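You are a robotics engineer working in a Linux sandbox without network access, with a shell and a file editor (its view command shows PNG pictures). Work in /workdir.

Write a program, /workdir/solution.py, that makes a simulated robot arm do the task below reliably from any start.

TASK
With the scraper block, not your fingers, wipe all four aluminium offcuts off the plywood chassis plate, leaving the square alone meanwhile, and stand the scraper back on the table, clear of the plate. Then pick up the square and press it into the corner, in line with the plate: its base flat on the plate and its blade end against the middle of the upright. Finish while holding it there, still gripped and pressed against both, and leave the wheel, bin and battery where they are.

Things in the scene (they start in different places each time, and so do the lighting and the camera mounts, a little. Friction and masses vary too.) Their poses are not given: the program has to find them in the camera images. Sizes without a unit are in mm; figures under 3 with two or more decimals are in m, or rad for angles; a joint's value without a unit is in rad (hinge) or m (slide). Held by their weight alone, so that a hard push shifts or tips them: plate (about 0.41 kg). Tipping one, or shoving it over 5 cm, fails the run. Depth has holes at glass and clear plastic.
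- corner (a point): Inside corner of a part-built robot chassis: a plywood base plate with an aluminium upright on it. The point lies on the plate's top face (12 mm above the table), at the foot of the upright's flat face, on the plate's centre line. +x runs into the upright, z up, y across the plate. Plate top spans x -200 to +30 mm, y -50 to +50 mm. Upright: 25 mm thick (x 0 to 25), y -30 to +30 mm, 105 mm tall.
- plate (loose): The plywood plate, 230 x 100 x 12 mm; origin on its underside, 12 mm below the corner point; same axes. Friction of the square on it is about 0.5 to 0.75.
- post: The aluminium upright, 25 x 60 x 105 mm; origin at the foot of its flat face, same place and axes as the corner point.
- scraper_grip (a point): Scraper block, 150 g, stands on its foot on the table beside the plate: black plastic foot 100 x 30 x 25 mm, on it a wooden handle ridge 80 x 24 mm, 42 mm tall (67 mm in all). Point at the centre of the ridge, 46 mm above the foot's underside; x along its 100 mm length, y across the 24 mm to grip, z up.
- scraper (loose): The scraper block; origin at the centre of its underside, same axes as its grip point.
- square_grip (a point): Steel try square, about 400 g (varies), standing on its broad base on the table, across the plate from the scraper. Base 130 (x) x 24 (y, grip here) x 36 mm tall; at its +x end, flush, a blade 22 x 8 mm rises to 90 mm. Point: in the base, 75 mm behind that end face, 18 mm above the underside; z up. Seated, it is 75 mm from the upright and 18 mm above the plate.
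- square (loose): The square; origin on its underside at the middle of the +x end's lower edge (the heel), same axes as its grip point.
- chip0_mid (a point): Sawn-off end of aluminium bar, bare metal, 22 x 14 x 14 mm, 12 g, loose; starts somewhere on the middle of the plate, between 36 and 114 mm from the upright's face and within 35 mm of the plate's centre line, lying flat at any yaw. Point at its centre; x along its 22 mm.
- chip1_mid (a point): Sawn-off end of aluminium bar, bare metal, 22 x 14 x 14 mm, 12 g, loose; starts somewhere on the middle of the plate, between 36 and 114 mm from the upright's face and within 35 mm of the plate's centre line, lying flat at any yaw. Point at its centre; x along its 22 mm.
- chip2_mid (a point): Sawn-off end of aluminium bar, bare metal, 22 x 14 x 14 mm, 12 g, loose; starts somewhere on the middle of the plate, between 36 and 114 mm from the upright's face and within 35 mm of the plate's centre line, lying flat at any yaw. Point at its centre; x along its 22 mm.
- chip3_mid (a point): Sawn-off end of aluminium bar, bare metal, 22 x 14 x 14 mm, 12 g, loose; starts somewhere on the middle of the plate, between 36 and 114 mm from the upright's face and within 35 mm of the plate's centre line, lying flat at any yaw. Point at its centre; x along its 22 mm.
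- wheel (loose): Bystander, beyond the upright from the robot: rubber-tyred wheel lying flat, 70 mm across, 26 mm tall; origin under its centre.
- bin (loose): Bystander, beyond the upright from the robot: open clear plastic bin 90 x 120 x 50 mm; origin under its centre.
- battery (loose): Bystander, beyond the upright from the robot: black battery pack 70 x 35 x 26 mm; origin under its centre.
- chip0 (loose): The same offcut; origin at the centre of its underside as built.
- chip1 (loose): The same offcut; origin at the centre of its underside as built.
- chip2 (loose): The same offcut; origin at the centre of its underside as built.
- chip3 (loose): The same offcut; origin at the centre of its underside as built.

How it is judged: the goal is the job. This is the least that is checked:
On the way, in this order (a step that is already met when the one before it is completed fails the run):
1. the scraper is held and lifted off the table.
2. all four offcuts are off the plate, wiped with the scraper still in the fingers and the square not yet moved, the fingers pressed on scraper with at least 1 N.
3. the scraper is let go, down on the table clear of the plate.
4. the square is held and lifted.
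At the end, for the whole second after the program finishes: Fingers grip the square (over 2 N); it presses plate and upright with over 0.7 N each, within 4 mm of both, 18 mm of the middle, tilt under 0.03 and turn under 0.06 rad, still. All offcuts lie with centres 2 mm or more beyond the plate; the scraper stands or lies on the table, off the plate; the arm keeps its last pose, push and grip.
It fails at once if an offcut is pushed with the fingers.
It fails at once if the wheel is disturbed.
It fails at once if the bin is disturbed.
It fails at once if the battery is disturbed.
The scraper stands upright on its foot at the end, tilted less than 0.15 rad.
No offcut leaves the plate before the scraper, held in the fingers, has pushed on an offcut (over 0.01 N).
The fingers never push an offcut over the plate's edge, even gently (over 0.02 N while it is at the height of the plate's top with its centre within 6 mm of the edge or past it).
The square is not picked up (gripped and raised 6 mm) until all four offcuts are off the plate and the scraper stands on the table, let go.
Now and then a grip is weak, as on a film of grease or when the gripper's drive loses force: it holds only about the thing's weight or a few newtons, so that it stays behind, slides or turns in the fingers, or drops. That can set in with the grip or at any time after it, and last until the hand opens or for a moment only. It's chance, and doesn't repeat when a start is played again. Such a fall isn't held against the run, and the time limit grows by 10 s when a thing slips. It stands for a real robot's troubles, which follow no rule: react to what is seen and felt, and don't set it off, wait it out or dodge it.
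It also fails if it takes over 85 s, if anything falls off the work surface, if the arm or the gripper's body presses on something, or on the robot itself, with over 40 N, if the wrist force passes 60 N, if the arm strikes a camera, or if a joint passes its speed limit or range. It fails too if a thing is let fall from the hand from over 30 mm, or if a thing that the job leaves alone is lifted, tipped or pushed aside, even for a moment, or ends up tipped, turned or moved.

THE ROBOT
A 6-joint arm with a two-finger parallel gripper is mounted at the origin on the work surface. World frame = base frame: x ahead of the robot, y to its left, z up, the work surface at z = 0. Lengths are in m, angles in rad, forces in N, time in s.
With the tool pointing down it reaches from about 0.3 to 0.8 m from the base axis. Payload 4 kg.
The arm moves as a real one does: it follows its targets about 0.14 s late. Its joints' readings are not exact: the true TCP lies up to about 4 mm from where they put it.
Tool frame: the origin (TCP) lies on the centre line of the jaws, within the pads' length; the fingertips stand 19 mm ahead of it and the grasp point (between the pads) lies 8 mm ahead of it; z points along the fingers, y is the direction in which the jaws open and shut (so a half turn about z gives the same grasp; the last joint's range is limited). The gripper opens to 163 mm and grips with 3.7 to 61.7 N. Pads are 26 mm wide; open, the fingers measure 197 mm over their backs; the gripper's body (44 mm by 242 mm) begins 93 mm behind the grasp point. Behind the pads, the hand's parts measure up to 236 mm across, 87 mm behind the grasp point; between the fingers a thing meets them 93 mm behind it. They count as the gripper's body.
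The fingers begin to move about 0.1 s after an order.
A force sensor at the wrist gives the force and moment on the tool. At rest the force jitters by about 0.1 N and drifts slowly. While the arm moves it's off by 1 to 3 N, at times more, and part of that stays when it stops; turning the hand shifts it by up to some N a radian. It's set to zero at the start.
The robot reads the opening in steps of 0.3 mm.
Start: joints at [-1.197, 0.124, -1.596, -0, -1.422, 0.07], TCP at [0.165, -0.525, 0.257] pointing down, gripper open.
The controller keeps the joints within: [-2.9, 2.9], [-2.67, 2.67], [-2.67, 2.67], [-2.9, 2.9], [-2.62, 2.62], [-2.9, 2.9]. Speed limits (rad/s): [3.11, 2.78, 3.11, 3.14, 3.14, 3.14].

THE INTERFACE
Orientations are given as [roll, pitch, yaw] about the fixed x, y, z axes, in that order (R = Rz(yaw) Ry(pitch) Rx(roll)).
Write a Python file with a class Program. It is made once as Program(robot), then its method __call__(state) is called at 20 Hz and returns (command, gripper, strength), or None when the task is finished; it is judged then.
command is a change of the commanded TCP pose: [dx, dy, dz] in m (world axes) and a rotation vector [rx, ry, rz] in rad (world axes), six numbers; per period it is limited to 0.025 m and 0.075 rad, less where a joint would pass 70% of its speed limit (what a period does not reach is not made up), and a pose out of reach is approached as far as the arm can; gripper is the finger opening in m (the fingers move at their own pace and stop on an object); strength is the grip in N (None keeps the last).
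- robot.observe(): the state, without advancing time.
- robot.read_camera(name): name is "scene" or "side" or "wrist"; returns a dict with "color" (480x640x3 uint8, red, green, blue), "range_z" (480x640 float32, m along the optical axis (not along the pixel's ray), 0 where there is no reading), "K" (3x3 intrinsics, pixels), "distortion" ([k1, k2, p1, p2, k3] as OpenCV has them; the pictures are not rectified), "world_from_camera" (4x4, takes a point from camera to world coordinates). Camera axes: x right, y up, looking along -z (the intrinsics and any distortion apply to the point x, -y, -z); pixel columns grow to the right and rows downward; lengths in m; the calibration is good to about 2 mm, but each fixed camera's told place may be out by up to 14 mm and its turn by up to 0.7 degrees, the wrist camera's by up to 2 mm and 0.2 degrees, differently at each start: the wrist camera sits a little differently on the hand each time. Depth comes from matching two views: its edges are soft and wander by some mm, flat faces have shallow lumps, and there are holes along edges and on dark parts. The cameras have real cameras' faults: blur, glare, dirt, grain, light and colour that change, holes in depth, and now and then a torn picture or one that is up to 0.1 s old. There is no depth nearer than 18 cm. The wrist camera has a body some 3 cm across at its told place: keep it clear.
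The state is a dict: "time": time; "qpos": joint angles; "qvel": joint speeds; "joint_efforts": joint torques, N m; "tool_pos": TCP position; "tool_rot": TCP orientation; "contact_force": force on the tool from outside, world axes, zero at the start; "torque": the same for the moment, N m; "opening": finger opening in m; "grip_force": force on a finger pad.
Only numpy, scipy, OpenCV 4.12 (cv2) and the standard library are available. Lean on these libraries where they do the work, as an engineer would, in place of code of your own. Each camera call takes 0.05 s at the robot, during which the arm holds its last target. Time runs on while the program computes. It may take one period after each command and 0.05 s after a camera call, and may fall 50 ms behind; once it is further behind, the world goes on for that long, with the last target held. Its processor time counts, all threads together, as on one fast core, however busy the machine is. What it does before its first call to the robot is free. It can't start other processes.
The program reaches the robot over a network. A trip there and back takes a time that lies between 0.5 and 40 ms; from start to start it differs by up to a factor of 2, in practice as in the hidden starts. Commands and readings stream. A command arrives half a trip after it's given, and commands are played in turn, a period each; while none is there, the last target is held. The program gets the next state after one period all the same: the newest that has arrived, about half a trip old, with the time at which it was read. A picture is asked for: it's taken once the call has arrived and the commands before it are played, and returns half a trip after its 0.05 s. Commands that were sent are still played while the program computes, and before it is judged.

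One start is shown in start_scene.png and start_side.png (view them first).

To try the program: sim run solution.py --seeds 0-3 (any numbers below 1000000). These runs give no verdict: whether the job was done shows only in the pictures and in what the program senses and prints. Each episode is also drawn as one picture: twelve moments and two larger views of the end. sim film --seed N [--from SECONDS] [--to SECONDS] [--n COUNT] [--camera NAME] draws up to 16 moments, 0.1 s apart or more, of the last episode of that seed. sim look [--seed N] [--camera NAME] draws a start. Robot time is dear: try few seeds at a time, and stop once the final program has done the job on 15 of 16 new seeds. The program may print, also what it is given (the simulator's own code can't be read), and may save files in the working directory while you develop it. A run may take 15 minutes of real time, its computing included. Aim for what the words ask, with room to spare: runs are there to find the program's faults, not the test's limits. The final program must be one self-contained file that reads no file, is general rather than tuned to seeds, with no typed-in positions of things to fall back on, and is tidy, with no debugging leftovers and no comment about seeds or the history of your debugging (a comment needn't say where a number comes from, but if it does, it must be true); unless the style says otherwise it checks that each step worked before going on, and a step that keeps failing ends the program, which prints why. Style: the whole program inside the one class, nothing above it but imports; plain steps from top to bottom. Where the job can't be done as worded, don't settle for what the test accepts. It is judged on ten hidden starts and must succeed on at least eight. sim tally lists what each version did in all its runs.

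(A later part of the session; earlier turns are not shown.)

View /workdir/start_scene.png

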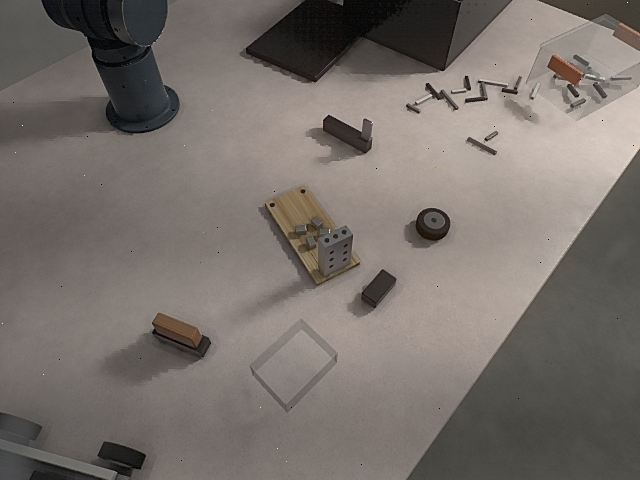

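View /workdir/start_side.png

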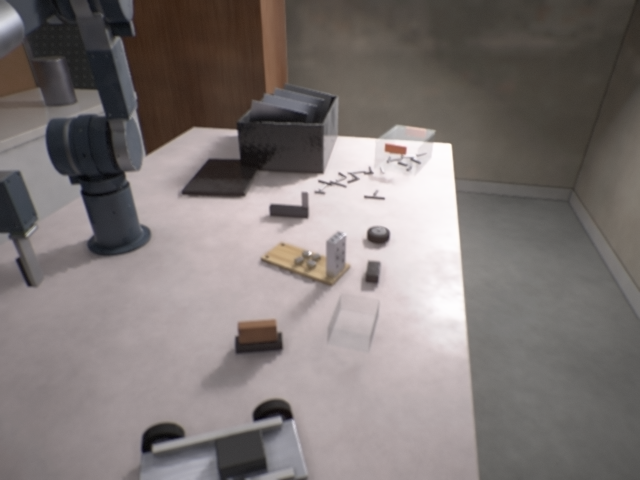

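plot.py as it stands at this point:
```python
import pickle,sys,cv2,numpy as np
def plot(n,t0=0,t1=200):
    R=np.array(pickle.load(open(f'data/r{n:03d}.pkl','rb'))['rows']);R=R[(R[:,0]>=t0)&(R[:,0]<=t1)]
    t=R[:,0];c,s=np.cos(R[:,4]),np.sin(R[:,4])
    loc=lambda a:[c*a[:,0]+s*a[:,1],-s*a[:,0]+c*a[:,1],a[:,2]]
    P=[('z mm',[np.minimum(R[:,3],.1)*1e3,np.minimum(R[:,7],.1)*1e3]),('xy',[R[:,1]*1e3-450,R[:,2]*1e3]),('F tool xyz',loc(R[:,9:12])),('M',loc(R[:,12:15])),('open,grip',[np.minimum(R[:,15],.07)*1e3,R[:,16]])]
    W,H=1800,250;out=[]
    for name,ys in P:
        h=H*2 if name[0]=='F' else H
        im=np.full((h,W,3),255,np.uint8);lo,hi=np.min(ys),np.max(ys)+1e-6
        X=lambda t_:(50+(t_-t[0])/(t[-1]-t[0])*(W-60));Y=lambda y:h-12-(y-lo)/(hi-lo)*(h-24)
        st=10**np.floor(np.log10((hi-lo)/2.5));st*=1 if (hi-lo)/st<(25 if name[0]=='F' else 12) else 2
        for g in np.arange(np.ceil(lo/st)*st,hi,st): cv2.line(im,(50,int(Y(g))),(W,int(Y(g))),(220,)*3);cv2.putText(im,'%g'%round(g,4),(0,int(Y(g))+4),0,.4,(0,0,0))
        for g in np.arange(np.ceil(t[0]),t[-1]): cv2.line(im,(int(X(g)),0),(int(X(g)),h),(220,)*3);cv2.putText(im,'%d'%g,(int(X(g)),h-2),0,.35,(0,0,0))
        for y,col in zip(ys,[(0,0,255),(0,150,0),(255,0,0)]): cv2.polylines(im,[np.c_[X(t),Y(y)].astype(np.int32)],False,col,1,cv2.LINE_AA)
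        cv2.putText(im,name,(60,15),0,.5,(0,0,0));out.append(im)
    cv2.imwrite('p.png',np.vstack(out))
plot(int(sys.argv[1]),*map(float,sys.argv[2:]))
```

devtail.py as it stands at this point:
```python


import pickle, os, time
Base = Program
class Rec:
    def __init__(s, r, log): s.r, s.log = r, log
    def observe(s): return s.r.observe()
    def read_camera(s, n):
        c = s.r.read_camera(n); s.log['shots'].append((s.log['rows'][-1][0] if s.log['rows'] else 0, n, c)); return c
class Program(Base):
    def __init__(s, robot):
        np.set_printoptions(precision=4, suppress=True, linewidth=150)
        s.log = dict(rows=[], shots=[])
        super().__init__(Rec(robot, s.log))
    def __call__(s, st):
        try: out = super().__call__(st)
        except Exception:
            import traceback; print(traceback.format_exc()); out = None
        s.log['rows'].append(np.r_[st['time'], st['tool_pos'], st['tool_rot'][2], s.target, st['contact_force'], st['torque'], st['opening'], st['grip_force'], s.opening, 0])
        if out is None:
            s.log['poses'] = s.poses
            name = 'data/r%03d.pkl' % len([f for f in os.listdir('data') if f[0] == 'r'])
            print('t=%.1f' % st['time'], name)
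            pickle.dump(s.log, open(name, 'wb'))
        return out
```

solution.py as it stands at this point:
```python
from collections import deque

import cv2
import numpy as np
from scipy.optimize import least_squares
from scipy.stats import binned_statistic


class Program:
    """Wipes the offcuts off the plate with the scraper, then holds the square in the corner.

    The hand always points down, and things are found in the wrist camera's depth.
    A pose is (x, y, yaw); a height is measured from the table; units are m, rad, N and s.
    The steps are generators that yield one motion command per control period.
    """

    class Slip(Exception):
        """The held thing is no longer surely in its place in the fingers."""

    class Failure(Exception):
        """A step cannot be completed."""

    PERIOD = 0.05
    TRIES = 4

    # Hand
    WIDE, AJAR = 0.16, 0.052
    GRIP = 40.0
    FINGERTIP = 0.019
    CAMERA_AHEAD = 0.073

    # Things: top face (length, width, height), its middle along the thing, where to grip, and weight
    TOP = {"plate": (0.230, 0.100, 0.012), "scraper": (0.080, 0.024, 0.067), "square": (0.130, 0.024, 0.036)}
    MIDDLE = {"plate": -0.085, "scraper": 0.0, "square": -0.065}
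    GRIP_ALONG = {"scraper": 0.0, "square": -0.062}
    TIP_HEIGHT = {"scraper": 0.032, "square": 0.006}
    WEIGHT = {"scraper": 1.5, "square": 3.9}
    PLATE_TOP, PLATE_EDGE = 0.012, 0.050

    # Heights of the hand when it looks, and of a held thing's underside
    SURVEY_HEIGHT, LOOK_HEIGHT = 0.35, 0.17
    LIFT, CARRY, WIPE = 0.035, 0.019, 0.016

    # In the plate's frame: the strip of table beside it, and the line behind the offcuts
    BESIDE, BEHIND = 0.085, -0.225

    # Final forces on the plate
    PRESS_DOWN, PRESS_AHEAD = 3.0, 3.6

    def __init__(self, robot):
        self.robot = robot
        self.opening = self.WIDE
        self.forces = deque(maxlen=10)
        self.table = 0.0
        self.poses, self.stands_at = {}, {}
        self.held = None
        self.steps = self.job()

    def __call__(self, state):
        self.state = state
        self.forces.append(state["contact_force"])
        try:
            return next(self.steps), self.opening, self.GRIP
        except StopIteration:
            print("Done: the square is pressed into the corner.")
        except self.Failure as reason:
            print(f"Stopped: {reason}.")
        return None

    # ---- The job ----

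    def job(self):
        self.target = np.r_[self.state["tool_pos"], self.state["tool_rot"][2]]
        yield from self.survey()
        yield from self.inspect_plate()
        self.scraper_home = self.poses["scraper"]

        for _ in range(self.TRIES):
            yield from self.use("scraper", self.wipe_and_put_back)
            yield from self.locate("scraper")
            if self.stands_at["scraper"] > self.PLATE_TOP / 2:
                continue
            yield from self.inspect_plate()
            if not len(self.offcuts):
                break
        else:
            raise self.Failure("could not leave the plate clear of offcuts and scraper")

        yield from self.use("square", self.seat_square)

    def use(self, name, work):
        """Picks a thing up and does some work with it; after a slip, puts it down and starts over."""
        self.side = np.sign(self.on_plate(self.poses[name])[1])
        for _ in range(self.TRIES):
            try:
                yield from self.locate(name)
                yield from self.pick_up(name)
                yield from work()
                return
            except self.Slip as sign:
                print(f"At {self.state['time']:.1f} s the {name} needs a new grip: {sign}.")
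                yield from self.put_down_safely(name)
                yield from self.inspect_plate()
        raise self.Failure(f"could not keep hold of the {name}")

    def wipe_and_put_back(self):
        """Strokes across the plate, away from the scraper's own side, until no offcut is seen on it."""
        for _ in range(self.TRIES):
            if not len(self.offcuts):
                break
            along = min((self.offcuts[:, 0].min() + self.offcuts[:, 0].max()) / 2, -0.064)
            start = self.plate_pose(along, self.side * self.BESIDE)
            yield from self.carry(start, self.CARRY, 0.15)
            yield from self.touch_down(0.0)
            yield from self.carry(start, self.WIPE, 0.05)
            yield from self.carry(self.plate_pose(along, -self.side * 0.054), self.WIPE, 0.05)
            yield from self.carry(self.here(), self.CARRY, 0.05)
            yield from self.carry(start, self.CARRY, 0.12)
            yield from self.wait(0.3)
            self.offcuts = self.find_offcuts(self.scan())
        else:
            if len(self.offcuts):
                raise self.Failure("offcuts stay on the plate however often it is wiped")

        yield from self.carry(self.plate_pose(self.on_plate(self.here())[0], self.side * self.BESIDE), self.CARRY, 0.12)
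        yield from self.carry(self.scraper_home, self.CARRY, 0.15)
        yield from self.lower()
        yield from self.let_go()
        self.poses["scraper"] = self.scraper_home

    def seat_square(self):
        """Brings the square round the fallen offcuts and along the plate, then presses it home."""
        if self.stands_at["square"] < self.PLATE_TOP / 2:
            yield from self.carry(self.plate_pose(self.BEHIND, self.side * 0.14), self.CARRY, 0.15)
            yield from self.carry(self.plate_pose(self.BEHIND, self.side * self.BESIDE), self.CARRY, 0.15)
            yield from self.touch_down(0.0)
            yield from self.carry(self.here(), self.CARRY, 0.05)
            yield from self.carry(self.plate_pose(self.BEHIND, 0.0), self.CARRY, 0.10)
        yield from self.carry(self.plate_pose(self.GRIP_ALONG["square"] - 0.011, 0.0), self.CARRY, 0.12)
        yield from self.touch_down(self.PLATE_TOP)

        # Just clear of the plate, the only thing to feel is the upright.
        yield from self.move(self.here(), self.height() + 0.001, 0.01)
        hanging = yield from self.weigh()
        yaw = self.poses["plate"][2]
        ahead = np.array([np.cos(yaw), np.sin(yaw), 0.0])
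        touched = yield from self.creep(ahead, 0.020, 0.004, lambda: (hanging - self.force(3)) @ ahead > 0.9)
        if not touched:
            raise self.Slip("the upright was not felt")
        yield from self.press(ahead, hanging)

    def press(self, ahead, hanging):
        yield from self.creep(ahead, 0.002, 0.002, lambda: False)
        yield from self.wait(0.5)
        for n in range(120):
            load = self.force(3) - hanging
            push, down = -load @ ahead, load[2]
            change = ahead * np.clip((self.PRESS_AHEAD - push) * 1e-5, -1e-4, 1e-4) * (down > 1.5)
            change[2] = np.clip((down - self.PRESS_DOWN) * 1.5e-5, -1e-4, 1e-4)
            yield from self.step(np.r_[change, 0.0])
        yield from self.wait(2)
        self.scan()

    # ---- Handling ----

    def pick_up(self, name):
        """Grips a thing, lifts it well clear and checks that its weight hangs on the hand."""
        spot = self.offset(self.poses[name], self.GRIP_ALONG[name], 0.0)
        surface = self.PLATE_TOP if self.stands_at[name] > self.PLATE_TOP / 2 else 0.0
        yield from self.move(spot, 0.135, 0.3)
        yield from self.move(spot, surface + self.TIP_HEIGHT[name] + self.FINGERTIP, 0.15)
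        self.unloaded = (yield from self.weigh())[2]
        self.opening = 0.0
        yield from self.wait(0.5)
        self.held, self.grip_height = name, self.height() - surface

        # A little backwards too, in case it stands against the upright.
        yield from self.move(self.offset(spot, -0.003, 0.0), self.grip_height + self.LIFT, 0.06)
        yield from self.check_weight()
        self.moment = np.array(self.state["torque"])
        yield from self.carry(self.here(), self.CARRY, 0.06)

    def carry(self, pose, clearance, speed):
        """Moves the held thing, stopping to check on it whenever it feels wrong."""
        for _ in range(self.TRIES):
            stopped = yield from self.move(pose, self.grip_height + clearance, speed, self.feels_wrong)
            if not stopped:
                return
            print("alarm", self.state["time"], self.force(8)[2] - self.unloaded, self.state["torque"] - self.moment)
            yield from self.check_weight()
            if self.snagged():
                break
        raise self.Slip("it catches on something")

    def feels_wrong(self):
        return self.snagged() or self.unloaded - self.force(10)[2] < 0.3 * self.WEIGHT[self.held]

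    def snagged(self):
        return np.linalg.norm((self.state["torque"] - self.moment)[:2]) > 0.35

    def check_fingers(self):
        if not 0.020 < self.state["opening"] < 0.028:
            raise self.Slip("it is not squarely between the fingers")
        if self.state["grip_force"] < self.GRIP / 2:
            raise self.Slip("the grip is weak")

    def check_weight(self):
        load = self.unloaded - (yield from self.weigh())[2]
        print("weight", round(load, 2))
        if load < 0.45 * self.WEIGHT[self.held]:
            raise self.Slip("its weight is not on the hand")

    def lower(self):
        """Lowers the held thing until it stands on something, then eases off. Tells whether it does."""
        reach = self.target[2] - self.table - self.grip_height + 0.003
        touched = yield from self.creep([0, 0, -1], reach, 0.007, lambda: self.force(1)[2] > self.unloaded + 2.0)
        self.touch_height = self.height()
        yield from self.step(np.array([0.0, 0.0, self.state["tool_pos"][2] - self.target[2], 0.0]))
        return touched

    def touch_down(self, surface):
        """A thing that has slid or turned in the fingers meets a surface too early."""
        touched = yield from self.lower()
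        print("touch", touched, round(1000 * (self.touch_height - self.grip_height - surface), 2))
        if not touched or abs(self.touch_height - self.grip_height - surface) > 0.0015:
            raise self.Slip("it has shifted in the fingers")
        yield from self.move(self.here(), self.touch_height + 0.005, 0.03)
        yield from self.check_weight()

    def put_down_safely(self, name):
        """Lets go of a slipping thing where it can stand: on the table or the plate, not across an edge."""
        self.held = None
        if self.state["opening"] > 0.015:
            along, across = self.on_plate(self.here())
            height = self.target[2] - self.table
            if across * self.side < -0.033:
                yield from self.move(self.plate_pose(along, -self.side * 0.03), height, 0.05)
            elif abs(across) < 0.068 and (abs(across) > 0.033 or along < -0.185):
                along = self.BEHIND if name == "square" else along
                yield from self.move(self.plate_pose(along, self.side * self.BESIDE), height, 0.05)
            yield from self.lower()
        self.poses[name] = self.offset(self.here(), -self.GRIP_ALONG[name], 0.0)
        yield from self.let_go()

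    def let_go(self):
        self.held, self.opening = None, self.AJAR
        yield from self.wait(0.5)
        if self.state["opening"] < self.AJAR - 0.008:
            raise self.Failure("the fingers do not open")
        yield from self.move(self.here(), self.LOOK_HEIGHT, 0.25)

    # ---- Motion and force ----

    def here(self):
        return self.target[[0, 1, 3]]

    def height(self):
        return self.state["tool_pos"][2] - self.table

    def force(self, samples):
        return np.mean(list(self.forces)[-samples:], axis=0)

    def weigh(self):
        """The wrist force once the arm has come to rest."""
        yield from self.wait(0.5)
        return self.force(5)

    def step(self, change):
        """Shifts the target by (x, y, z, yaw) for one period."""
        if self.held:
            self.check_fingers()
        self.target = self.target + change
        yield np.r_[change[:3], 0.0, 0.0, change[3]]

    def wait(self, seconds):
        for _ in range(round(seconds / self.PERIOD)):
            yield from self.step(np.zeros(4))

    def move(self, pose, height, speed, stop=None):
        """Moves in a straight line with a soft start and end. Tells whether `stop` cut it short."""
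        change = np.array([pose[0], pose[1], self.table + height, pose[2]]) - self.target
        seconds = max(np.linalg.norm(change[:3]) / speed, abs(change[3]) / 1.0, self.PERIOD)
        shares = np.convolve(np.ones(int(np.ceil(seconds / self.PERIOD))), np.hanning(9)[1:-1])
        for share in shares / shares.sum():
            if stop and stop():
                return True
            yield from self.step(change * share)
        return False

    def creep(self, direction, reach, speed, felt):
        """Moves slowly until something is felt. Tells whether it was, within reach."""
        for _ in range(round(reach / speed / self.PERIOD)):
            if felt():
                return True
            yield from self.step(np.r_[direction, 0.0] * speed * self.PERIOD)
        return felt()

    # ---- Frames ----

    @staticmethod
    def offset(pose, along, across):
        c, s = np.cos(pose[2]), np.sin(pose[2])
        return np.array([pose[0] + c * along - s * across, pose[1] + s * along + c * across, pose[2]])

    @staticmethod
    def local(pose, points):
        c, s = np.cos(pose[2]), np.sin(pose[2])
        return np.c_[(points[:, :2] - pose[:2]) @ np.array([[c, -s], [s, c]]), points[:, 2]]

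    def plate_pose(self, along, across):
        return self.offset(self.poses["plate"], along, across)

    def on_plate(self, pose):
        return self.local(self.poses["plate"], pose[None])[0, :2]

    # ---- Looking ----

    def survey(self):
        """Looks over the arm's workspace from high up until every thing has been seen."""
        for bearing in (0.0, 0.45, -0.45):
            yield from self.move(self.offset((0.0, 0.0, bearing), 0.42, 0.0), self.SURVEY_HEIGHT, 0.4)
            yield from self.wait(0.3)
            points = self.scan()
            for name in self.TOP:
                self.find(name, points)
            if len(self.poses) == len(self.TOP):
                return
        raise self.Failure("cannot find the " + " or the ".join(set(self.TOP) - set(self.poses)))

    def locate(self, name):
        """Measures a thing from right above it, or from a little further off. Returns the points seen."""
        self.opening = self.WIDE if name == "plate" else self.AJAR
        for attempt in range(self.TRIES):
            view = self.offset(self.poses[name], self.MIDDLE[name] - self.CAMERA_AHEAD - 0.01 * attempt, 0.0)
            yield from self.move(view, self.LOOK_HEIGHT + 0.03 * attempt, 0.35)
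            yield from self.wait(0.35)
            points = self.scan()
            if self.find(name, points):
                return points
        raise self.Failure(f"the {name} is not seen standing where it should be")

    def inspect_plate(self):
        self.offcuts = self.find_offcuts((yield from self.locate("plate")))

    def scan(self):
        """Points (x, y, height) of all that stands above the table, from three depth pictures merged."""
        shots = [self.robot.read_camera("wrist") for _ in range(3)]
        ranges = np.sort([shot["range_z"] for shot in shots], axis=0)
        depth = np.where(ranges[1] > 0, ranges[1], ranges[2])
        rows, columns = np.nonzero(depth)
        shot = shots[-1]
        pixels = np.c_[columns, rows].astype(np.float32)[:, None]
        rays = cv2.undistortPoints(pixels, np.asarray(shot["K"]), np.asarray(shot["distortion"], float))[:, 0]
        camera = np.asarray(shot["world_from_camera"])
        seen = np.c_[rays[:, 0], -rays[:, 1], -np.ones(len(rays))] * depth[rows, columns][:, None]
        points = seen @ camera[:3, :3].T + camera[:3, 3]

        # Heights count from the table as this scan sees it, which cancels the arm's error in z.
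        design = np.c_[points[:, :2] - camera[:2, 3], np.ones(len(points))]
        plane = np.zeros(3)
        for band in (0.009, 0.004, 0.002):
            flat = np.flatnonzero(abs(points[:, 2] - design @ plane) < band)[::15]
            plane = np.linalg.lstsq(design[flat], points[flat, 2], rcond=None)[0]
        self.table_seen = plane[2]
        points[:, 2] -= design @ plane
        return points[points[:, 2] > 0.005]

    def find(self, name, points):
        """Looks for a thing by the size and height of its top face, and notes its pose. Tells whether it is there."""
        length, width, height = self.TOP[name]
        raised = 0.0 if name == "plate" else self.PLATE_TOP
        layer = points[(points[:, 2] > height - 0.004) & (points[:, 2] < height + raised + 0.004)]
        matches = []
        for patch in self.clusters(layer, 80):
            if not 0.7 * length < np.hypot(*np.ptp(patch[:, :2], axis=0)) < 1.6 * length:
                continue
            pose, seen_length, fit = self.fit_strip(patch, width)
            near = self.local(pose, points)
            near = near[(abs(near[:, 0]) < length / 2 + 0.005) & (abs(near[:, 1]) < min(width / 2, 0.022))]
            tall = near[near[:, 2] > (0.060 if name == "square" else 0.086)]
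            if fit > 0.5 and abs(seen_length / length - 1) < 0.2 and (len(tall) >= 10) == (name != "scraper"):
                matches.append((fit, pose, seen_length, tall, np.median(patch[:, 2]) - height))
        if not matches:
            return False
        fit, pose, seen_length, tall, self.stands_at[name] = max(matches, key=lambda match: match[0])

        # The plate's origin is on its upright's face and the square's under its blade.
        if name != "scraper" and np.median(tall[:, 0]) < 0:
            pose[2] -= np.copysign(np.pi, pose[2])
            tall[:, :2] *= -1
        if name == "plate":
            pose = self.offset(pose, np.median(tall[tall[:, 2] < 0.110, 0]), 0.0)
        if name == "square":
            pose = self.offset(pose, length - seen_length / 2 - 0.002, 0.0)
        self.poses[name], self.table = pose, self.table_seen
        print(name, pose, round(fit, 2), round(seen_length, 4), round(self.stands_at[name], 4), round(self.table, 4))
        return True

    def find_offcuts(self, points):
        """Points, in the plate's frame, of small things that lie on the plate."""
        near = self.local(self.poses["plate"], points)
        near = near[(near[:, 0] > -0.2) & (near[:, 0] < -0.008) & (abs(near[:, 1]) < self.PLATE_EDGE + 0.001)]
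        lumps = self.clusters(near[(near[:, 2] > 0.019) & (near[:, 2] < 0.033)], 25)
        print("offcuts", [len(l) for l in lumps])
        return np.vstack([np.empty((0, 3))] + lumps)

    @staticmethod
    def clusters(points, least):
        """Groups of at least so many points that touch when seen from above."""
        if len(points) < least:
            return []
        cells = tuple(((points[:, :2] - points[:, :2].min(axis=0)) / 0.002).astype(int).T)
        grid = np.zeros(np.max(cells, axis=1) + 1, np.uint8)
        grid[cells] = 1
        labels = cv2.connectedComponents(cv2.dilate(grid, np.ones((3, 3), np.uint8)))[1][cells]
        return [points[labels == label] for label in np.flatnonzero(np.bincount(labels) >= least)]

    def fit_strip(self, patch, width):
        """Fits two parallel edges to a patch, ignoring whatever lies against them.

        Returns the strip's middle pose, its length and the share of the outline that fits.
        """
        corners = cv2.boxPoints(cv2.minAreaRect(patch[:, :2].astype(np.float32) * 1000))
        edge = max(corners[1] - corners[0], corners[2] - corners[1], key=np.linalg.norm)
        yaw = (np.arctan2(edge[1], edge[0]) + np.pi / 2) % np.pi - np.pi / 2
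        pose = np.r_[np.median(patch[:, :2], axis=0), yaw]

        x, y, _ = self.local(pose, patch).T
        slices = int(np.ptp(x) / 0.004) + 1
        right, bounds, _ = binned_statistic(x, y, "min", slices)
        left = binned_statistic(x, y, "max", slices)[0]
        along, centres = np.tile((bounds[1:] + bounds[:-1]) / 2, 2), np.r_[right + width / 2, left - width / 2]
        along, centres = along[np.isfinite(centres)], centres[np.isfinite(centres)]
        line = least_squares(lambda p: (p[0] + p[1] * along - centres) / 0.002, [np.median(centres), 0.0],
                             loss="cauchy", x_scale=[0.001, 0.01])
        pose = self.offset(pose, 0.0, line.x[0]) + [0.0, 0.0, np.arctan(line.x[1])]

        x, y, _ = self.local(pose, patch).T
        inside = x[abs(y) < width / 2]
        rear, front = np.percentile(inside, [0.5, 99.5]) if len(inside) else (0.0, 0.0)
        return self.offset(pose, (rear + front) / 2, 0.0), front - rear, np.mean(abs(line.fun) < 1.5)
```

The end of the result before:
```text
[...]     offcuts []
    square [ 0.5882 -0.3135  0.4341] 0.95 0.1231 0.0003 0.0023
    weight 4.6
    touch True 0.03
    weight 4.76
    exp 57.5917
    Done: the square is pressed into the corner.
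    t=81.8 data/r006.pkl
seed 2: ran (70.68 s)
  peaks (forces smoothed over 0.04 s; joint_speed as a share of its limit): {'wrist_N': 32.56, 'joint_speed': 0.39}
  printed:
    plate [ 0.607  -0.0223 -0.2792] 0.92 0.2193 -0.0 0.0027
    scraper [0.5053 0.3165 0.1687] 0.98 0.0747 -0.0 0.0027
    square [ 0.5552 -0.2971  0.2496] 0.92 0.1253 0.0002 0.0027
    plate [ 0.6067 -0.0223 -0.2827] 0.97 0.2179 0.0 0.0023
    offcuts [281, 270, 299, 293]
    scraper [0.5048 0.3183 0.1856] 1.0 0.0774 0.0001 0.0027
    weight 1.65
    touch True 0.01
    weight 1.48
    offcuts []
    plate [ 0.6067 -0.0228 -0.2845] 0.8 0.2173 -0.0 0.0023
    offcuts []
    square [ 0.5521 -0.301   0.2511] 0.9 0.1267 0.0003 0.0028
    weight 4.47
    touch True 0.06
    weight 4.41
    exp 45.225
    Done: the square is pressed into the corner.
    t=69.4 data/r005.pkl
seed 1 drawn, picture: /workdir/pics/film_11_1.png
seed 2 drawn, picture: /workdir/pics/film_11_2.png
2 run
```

```bash
cd /workdir; cat > p2.py <<'E'
import pickle,sys,numpy as np
L=pickle.load(open(f'data/r{int(sys.argv[1]):03d}.pkl','rb'));R=np.array(L['rows']);y=L['poses']['plate'][2];a=np.array([np.cos(y),np.sin(y)]);b=np.array([-a[1],a[0]]);c=L['poses']['plate'][:2]
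R=R[(R[:,0]>=float(sys.argv[2]))]
for r in R[::int(sys.argv[3])]: print('%.2f x %.2f/%.2f z %.2f/%.2f F %5.2f %5.2f %5.2f My %.3f'%(r[0],(r[5:7]-c)@a*1e3,(r[1:3]-c)@a*1e3,r[7]*1e3,r[3]*1e3,r[9:11]@a,r[9:11]@b,r[11],r[12:14]@b))
E
python3 plot.py 5 42; cp p.png p5.png; python3 plot.py 6 54; python3 p2.py 5 42 4
```

View /workdir/p.png

```text
42.02 x -70.00/-70.24 z 44.71/45.99 F -0.22  0.18 -4.06 My 0.005
42.23 x -70.00/-70.25 z 43.31/45.94 F -0.08  0.07 -4.00 My -0.002
42.42 x -70.00/-69.85 z 41.91/44.23 F -0.05  0.40 -4.20 My 0.007
42.62 x -70.00/-69.54 z 40.51/42.61 F -0.11 -0.12 -4.33 My 0.020
42.83 x -70.00/-69.15 z 39.11/41.43 F -0.05  0.38 -4.01 My 0.009
43.02 x -70.00/-69.31 z 39.88/39.88 F  0.39 -0.32  4.79 My 0.150
43.23 x -70.00/-69.31 z 41.37/39.84 F -3.97  1.43 13.87 My 0.977
43.42 x -70.00/-69.67 z 44.63/40.16 F  0.41  1.14 -4.90 My 0.009
43.62 x -70.00/-70.49 z 44.88/43.45 F -0.04  0.11 -3.78 My 0.001
43.83 x -70.00/-70.50 z 44.88/44.51 F  0.02  0.42 -4.07 My 0.010
44.02 x -70.00/-70.60 z 44.88/44.51 F  0.23  0.07 -4.06 My 0.016
44.23 x -70.00/-70.63 z 44.28/44.52 F  0.04  0.14 -4.05 My 0.010
44.42 x -70.00/-70.64 z 42.40/44.51 F -0.12  0.45 -4.28 My 0.018
44.62 x -70.00/-69.83 z 41.40/44.22 F -0.45  0.23 -4.13 My -0.008
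44.83 x -70.00/-69.89 z 41.38/42.29 F -0.03  0.13 -4.06 My 0.017
45.02 x -70.00/-69.86 z 41.38/41.91 F -0.13  0.25 -4.49 My 0.015
45.23 x -69.85/-69.81 z 41.38/41.90 F -0.37  0.05 -4.14 My 0.006
45.42 x -69.25/-69.95 z 41.38/41.55 F -0.01  0.20 -4.06 My 0.005
45.62 x -68.65/-69.55 z 41.38/41.28 F -0.16 -0.19 -3.99 My -0.003
45.83 x -68.05/-68.46 z 41.38/41.65 F -0.34  0.06 -4.05 My 0.002
46.02 x -67.45/-67.75 z 41.38/41.64 F -0.42  0.20 -4.04 My 0.008
46.23 x -66.85/-66.94 z 41.38/41.68 F -0.02  0.58 -4.37 My 0.014
46.42 x -66.25/-66.54 z 41.38/41.68 F -0.00  0.10 -4.09 My 0.016
46.62 x -65.65/-66.07 z 41.38/41.68 F -0.30  0.13 -4.49 My 0.007
46.83 x -65.05/-65.50 z 41.38/41.70 F -0.48  0.12 -4.26 My 0.006
47.02 x -64.45/-64.94 z 41.38/41.69 F -0.05  0.47 -4.31 My 0.014
47.23 x -63.85/-64.34 z 41.38/41.69 F -0.28  0.10 -4.48 My -0.003
47.42 x -63.25/-63.75 z 41.38/41.69 F -0.02 -0.05 -3.97 My 0.004
47.62 x -62.65/-63.15 z 41.38/41.69 F -0.18  0.33 -4.25 My 0.009
47.83 x -62.05/-62.55 z 41.38/41.69 F -0.08 -0.21 -3.96 My 0.013
48.02 x -61.45/-61.95 z 41.38/41.70 F  0.19  0.03 -4.18 My 0.015
48.23 x -60.90/-61.68 z 41.38/41.56 F -1.31  0.17 -3.72 My 0.278
48.42 x -60.50/-60.99 z 41.38/41.58 F -1.20  0.18 -4.24 My 0.265
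48.62 x -60.10/-60.44 z 41.38/41.67 F -1.70  0.32 -4.49 My 0.288
48.83 x -59.70/-60.06 z 41.38/41.69 F -1.28  0.12 -4.32 My 0.282
49.02 x -59.30/-59.64 z 41.38/41.68 F -1.14  0.31 -4.43 My 0.280
49.23 x -59.00/-59.23 z 41.38/41.68 F -1.53  0.03 -4.52 My 0.295
49.42 x -59.00/-58.95 z 41.38/41.68 F -1.48  0.40 -4.16 My 0.285
49.62 x -59.00/-58.95 z 41.38/41.69 F -1.34  0.07 -4.56 My 0.278
49.83 x -59.00/-58.95 z 41.38/41.68 F -1.45  0.33 -4.48 My 0.274
50.02 x -59.00/-58.95 z 41.38/41.69 F -0.22 -0.11 -4.25 My 0.078
50.23 x -59.00/-58.96 z 41.38/41.68 F -0.34  0.15 -4.29 My 0.082
50.42 x -59.00/-58.95 z 41.38/41.68 F -0.46  0.25 -4.44 My 0.083
50.62 x -59.00/-58.97 z 41.38/41.67 F -0.32  0.42 -4.28 My 0.070
50.83 x -59.00/-58.96 z 41.23/41.69 F -0.22  0.02 -4.34 My 0.092
51.02 x -59.00/-58.95 z 41.03/41.68 F -0.63 -0.04 -4.16 My 0.068
51.23 x -59.00/-59.05 z 40.83/41.47 F -0.24  0.32 -4.42 My 0.008
51.42 x -59.00/-59.15 z 40.63/41.21 F  0.09  0.24 -4.21 My 0.001
51.62 x -59.00/-59.24 z 40.43/41.06 F -0.18  0.04 -4.29 My 0.009
51.83 x -59.00/-58.96 z 40.23/40.89 F -0.24  0.47 -4.39 My 0.058
52.02 x -59.00/-58.95 z 40.03/40.69 F -1.35  0.25 -4.03 My 0.236
52.23 x -59.00/-58.81 z 39.83/40.53 F -1.55  0.16 -3.93 My 0.290
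52.42 x -59.00/-58.69 z 39.63/40.37 F -1.52  0.20 -4.07 My 0.302
52.62 x -59.00/-58.62 z 39.43/40.20 F -1.31  0.09 -4.13 My 0.290
52.83 x -59.00/-58.58 z 39.23/40.03 F -1.47  0.26 -3.73 My 0.293
53.02 x -59.00/-58.55 z 39.08/39.94 F -1.67 -0.57 -1.90 My 0.422
53.23 x -59.00/-58.56 z 39.08/39.91 F -2.46 -0.37  0.12 My 0.598
53.42 x -59.00/-58.55 z 39.08/39.91 F -2.73 -0.53  1.75 My 0.665
53.62 x -59.00/-58.55 z 39.08/39.88 F -3.40 -0.69  6.26 My 0.759
53.83 x -59.00/-58.55 z 39.08/39.88 F -3.28 -0.63  6.12 My 0.760
54.02 x -59.00/-58.55 z 39.08/39.88 F -3.08 -0.59  6.11 My 0.760
54.23 x -59.00/-58.55 z 39.08/39.88 F -3.06 -0.70  6.11 My 0.771
54.42 x -59.00/-58.55 z 39.08/39.88 F -3.30 -0.44  6.27 My 0.756
54.62 x -58.92/-58.55 z 39.08/39.88 F -3.07 -0.77  6.31 My 0.763
54.83 x -58.82/-58.54 z 39.08/39.89 F -3.23 -0.64  6.01 My 0.752
55.02 x -58.72/-58.53 z 39.08/39.89 F -3.19 -0.41  6.20 My 0.762
55.23 x -58.62/-58.54 z 39.08/39.87 F -4.05 -0.99  9.91 My 0.961
55.42 x -58.52/-58.54 z 39.08/39.87 F -4.10 -0.99 10.21 My 0.978
55.62 x -58.42/-58.54 z 39.08/39.86 F -5.36 -1.37 14.15 My 1.198
55.83 x -58.32/-58.54 z 39.08/39.85 F -5.45 -0.87 14.14 My 1.214
56.02 x -58.22/-58.52 z 39.08/39.85 F -7.15  0.48 18.00 My 1.589
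56.23 x -58.12/-58.54 z 39.08/39.83 F -7.27  0.99 17.90 My 1.580
56.42 x -58.02/-58.52 z 39.08/39.84 F -8.32  0.61 22.24 My 1.827
56.62 x -57.92/-58.55 z 39.08/39.82 F -8.40  0.45 22.44 My 1.828
56.83 x -57.82/-58.52 z 39.08/39.83 F -9.37  0.16 25.98 My 2.052
57.02 x -57.72/-58.54 z 39.08/39.82 F -9.57 -0.18 26.00 My 2.077
57.23 x -57.62/-58.53 z 39.08/39.81 F -11.07 -0.39 27.00 My 2.330
57.42 x -57.52/-58.52 z 39.08/39.82 F -11.76 -0.59 27.62 My 2.413
57.62 x -57.42/-58.52 z 39.08/39.82 F -12.21  0.30 28.46 My 2.560
57.83 x -57.32/-58.52 z 39.08/39.80 F -12.84  0.74 28.59 My 2.637
58.02 x -57.22/-58.52 z 39.08/39.80 F -13.55  0.46 29.01 My 2.712
58.23 x -57.12/-58.36 z 39.08/39.81 F -13.26 -1.05 29.63 My 2.680
58.42 x -57.02/-58.36 z 39.08/39.82 F -13.29 -0.85 29.48 My 2.682
58.62 x -56.92/-58.28 z 39.08/39.83 F -12.08  1.39 27.18 My 2.434
58.83 x -56.82/-58.15 z 39.08/39.80 F -13.03 -0.30 29.45 My 2.627
59.02 x -56.72/-58.00 z 39.08/39.81 F -9.86  0.58 25.60 My 2.053
59.23 x -56.62/-57.93 z 39.08/39.82 F -10.30 -0.36 26.50 My 2.099
59.42 x -56.52/-57.85 z 39.08/39.81 F -13.45 -0.58 29.26 My 2.701
59.62 x -56.42/-57.71 z 39.08/39.81 F -13.46 -0.61 29.71 My 2.728
59.83 x -56.32/-57.63 z 39.08/39.82 F -11.53  0.50 26.87 My 2.300
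60.02 x -56.22/-57.47 z 39.08/39.82 F -12.85 -0.54 28.99 My 2.605
60.23 x -56.12/-57.47 z 39.08/39.81 F -13.30 -0.53 29.40 My 2.685
60.42 x -56.02/-57.39 z 39.08/39.81 F -12.72  1.15 27.99 My 2.545
60.62 x -56.00/-57.24 z 39.08/39.81 F -13.00 -0.45 28.92 My 2.590
60.83 x -56.00/-57.24 z 39.08/39.81 F -12.96 -0.30 29.17 My 2.582
61.02 x -56.00/-57.25 z 39.08/39.81 F -12.73 -0.44 29.11 My 2.584
61.23 x -56.00/-57.24 z 39.08/39.81 F -13.06 -0.51 29.13 My 2.596
61.42 x -56.00/-57.26 z 39.08/39.80 F -12.88 -0.61 29.34 My 2.586
61.62 x -56.00/-57.25 z 39.08/39.81 F -12.76 -0.72 29.14 My 2.587
61.83 x -56.00/-57.25 z 39.08/39.82 F -12.68 -0.48 29.16 My 2.581
62.02 x -56.00/-57.24 z 39.08/39.81 F -12.60 -0.47 29.21 My 2.591
62.23 x -56.00/-57.25 z 39.08/39.81 F -13.00 -0.58 29.11 My 2.597
62.42 x -56.00/-57.24 z 39.08/39.82 F -12.80 -0.49 29.06 My 2.586
62.62 x -56.00/-57.25 z 39.08/39.81 F -12.69 -0.60 29.06 My 2.588
62.83 x -56.00/-57.24 z 39.08/39.81 F -12.73 -0.54 29.08 My 2.590
63.02 x -56.00/-57.24 z 39.08/39.82 F -12.85 -0.50 28.97 My 2.592
63.23 x -56.00/-57.25 z 39.08/39.80 F -12.94 -0.56 29.15 My 2.586
63.42 x -56.00/-57.24 z 39.08/39.81 F -12.90 -0.39 29.20 My 2.597
63.62 x -56.00/-57.24 z 39.08/39.81 F -12.67 -0.52 29.40 My 2.593
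63.83 x -56.00/-57.25 z 39.08/39.81 F -12.66 -0.64 29.45 My 2.608
64.03 x -56.00/-57.23 z 39.13/39.81 F -12.80 -0.55 29.06 My 2.585
64.22 x -56.00/-57.25 z 39.33/39.81 F -12.72 -0.56 29.11 My 2.587
64.42 x -56.00/-57.26 z 39.53/39.80 F -13.07 -0.71 29.04 My 2.599
64.62 x -56.00/-57.24 z 39.73/39.81 F -11.95 -0.27 28.30 My 2.450
64.83 x -56.00/-57.24 z 39.93/39.81 F -10.96 -0.05 25.39 My 2.222
65.03 x -56.00/-57.24 z 40.13/39.83 F -10.32  0.05 24.28 My 2.095
65.22 x -56.00/-57.25 z 40.33/39.82 F -10.29  0.04 24.32 My 2.090
65.42 x -56.00/-57.25 z 40.53/39.82 F -9.67  0.24 23.62 My 1.931
65.62 x -56.00/-57.26 z 40.73/39.82 F -9.09  0.30 22.58 My 1.779
65.83 x -56.00/-57.25 z 40.93/39.82 F -8.17  0.24 19.58 My 1.650
66.03 x -56.00/-57.26 z 41.13/39.83 F -7.34  0.66 18.81 My 1.506
66.22 x -56.00/-57.26 z 41.33/39.83 F -6.89  0.67 17.93 My 1.368
66.42 x -56.00/-57.25 z 41.53/39.84 F -6.14  0.74 17.39 My 1.210
66.62 x -56.00/-57.26 z 41.73/39.85 F -5.72  1.04 14.91 My 1.103
66.83 x -56.00/-57.26 z 41.93/39.85 F -5.44  1.13 14.02 My 1.077
67.03 x -56.00/-57.25 z 42.13/39.85 F -4.81  1.31 13.30 My 0.927
67.22 x -56.00/-57.25 z 42.33/39.85 F -3.94  1.65 12.52 My 0.770
67.42 x -56.00/-57.27 z 42.53/39.85 F -3.40  1.83 11.03 My 0.686
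67.62 x -56.00/-57.26 z 42.73/39.86 F -2.73  1.99  9.17 My 0.503
67.83 x -56.00/-57.26 z 42.93/39.87 F -2.49  1.89  8.62 My 0.437
68.03 x -56.00/-57.27 z 43.13/39.86 F -1.58  2.05  8.15 My 0.297
68.22 x -56.00/-57.39 z 43.33/39.92 F  1.19  0.95 -1.91 My -0.188
68.42 x -56.00/-57.47 z 43.43/41.32 F  0.07  0.05 -4.82 My 0.009
68.62 x -56.00/-56.51 z 43.43/43.06 F -1.23  0.36 -4.27 My 0.229
68.83 x -56.00/-56.24 z 43.43/43.43 F -1.25  0.62 -4.71 My 0.272
69.03 x -56.00/-56.10 z 43.43/43.59 F -1.10  0.22 -4.43 My 0.266
69.22 x -56.00/-56.05 z 43.43/43.67 F -1.15  0.52 -4.57 My 0.272
```

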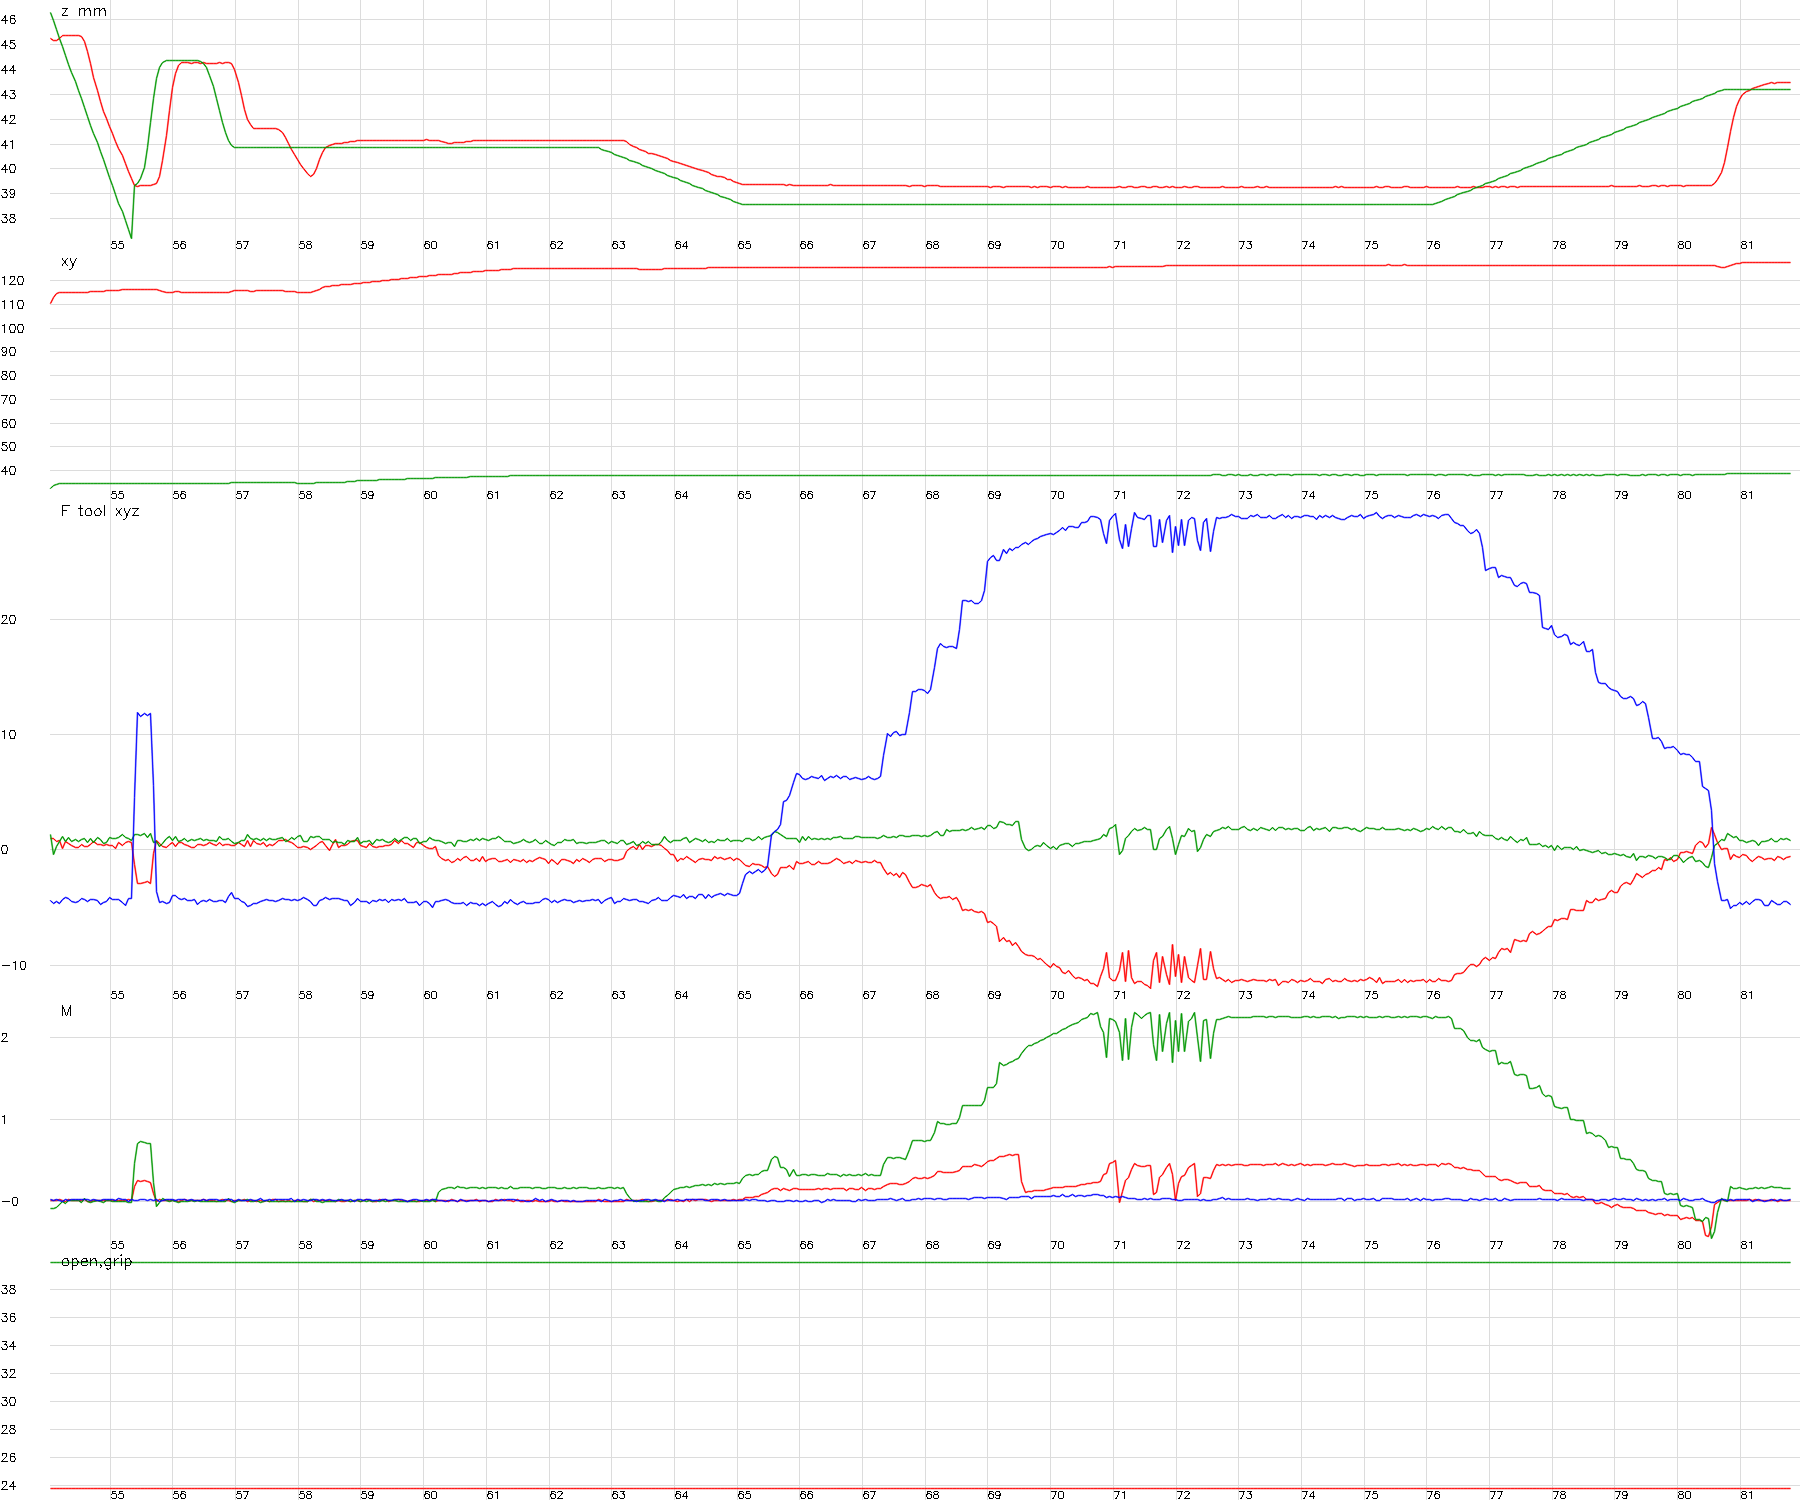

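```bash
cd /workdir; python3 - <<'E'
s=open('solution.py').read()
s=s.replace('''    def step(self, change):
        """Shifts the target by (x, y, z, yaw) for one period."""''','''    def step(self, shift=(0.0, 0.0, 0.0), turn=0.0, lean=0.0):
        """Changes the target for one period; a positive lean dips the front of the hand."""''')
s=s.replace('''        self.target = self.target + change
        yield np.r_[change[:3], 0.0, 0.0, change[3]]''','''        self.target = self.target + np.r_[shift, turn, lean]
        yield np.r_[shift, -lean * np.sin(self.target[3]), lean * np.cos(self.target[3]), turn]''')
s=s.replace("self.step(np.zeros(4))","self.step()")
s=s.replace("self.step(np.r_[direction, 0.0] * speed * self.PERIOD)","self.step(np.asarray(direction) * speed * self.PERIOD)")
s=s.replace("self.step(change * share)","self.step(change[:3] * share, *change[3:] * share)")
s=s.replace("speed, stop=None):","speed, stop=None, lean=0.0):").replace("self.table + height, pose[2]])","self.table + height, pose[2], lean])")
s=s.replace('self.state["tool_rot"][2]]','self.state["tool_rot"][2], 0.0]')
s=s.replace('''self.step(np.array([0.0, 0.0, self.state["tool_pos"][2] - self.target[2], 0.0]))''','''self.step([0.0, 0.0, self.state["tool_pos"][2] - self.target[2]])''')
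s=s.replace("GRIP = 40.0","GRIP = 60.0")
open('solution.py','w').write(s)
E
sed -i "s/s.target, st\['contact_force'\]/s.target[:4], st['contact_force']/; s/s.opening, 0\]/s.opening, s.target[4], st['tool_rot'][1]]/" devtail.py
sed -i "s/My %.3f'%/My %.3f lean %.4f %.4f cert %.2f'%/; s/r\[12:14\]@b))/r[12:14]@b,r[18],r[19],(-0.212*((r[9:11]-h[9:11])@a)-0.062*(r[11]-h[11])-(r[12:14]-h[12:14])@b)\/0.09))/; s/^for r in R/h=R[:5].mean(0)\nfor r in R/" p2.py
cat > exp.py <<'E'
Dev=Program
class Program(Dev):
    def job(self):
        self.target = np.r_[self.state["tool_pos"], self.state["tool_rot"][2],0]
        yield from self.survey()
        p=self.plate_pose(-0.15,0.14);p[2]=0
        self.opening=0.0
        yield from self.move(p,0.026,0.3)
        h=yield from self.weigh()
        m=np.array(self.state['torque'])
        yield from self.creep([0,0,-1],0.015,0.005,lambda:self.force(1)[2]-h[2]>4)
        print('tip',self.height())
        A=[];B=[]
        for d in ([0,1,0],[0,-1,0],[0,1,0]):
            for i in range(20):
                yield from self.step(np.array(d)*0.0003)
                f=self.force(1)-h;A.append([f[1],f[2]]);B.append((self.state['torque']-m)[0])
        print('lever',np.linalg.lstsq(np.array(A),np.array(B),rcond=None)[0],np.ptp(A,axis=0),np.max(A,axis=0))
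        yield from self.move(p,0.17,0.3)
        yield from self.inspect_plate()
        self.scraper_home = self.poses["scraper"]
        yield from self.use("scraper", self.wipe_and_put_back)
        yield from self.inspect_plate()
        yield from self.use("square", self.seat_square)
    def seat_square(self):
        yield from self.carry(self.plate_pose(self.BEHIND, self.side * 0.14), self.CARRY, 0.15)
        yield from self.carry(self.plate_pose(self.BEHIND, 0.0), self.CARRY, 0.10)
        yield from self.carry(self.plate_pose(self.GRIP_ALONG["square"] - 0.008, 0.0), self.CARRY, 0.12)
        yield from self.touch_down(self.PLATE_TOP)
        yield from self.move(self.here(), self.touch_height + 0.0018, 0.01,lean=-0.004)
        h = yield from self.weigh()
        yaw = self.poses["plate"][2]
        ahead = np.array([np.cos(yaw), np.sin(yaw), 0.0]);up=np.array([0,0,1.])
        print('exp',self.state['time'])
        yield from self.creep(ahead, 0.020, 0.003, lambda: (h - self.force(3)) @ ahead > 0.7)
        yield from self.creep(ahead-up, 0.005, 0.0015, lambda: self.force(1)[2]-h[2]>1)
        yield from self.wait(1.5)
        for i in range(140):
            d=0.0001
            dz=np.clip((self.force(2)[2]-h[2]-9)*5e-6,-5e-5,5e-5)
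            yield from self.step(ahead*0.025*d+up*(0.062*d+dz),0,d)
        yield from self.wait(1.5)
E
cat solution.py devtail.py exp.py > dev.py; sim run dev.py --seeds 1-2
```

```text
seed 1: ran (67.63 s)
  peaks (forces smoothed over 0.04 s; joint_speed as a share of its limit): {'wrist_N': 52.31, 'joint_speed': 0.42}
  printed:
    plate [0.6326 0.0591 0.3224] 0.97 0.2244 0.0002 0.0018
    scraper [ 0.5757  0.3085 -0.1817] 1.0 0.0764 0.0001 0.0018
    square [ 0.5903 -0.3095  0.4416] 0.86 0.1289 0.0002 0.0018
    tip 0.018247840134952745
    lever [0.2147 0.0112] [31.8755 25.4949] [-0.8094 41.4829]
    plate [0.6321 0.057  0.3179] 0.98 0.2185 0.0001 0.0022
    offcuts [312, 292, 308, 297]
    scraper [ 0.5759  0.309  -0.1941] 1.0 0.0774 0.0003 0.0018
    weight 1.44
    touch True 0.04
    weight 1.31
    offcuts []
    plate [0.6319 0.0564 0.3177] 0.9 0.2176 0.0001 0.002
    offcuts []
    square [ 0.5882 -0.3132  0.4372] 0.86 0.1282 0.0003 0.0023
    weight 4.86
    touch True 0.05
    weight 4.49
    exp 52.075
    Done: the square is pressed into the corner.
    t=66.3 data/r007.pkl
seed 2: ran (68.53 s)
  peaks (forces smoothed over 0.04 s; joint_speed as a share of its limit): {'wrist_N': 45.73, 'joint_speed': 0.39}
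  printed:
    plate [ 0.607  -0.0223 -0.2792] 0.92 0.2193 -0.0 0.0027
    scraper [0.5053 0.3165 0.1687] 0.98 0.0747 -0.0 0.0027
    square [ 0.5552 -0.2971  0.2496] 0.92 0.1253 0.0002 0.0027
    tip 0.017307011824342314
    lever [0.214  0.0102] [28.0404 22.5712] [-3.0556 35.1409]
    plate [ 0.6068 -0.0221 -0.2845] 0.95 0.2181 -0.0 0.0025
    offcuts [286, 276, 308, 297]
    scraper [0.5052 0.3187 0.1822] 1.0 0.0767 0.0001 0.0028
    weight 1.4
    touch True -0.02
    weight 1.35
    offcuts []
    plate [ 0.6067 -0.0227 -0.2852] 0.94 0.2176 -0.0 0.0023
    offcuts []
    square [ 0.5517 -0.3006  0.2562] 0.89 0.1285 0.0003 0.0028
    weight 4.26
    touch True 0.06
    weight 4.02
    exp 53.025
    Done: the square is pressed into the corner.
    t=67.2 data/r008.pkl
seed 1 drawn, picture: /workdir/pics/film_13_1.png
seed 2 drawn, picture: /workdir/pics/film_13_2.png
2 run
```

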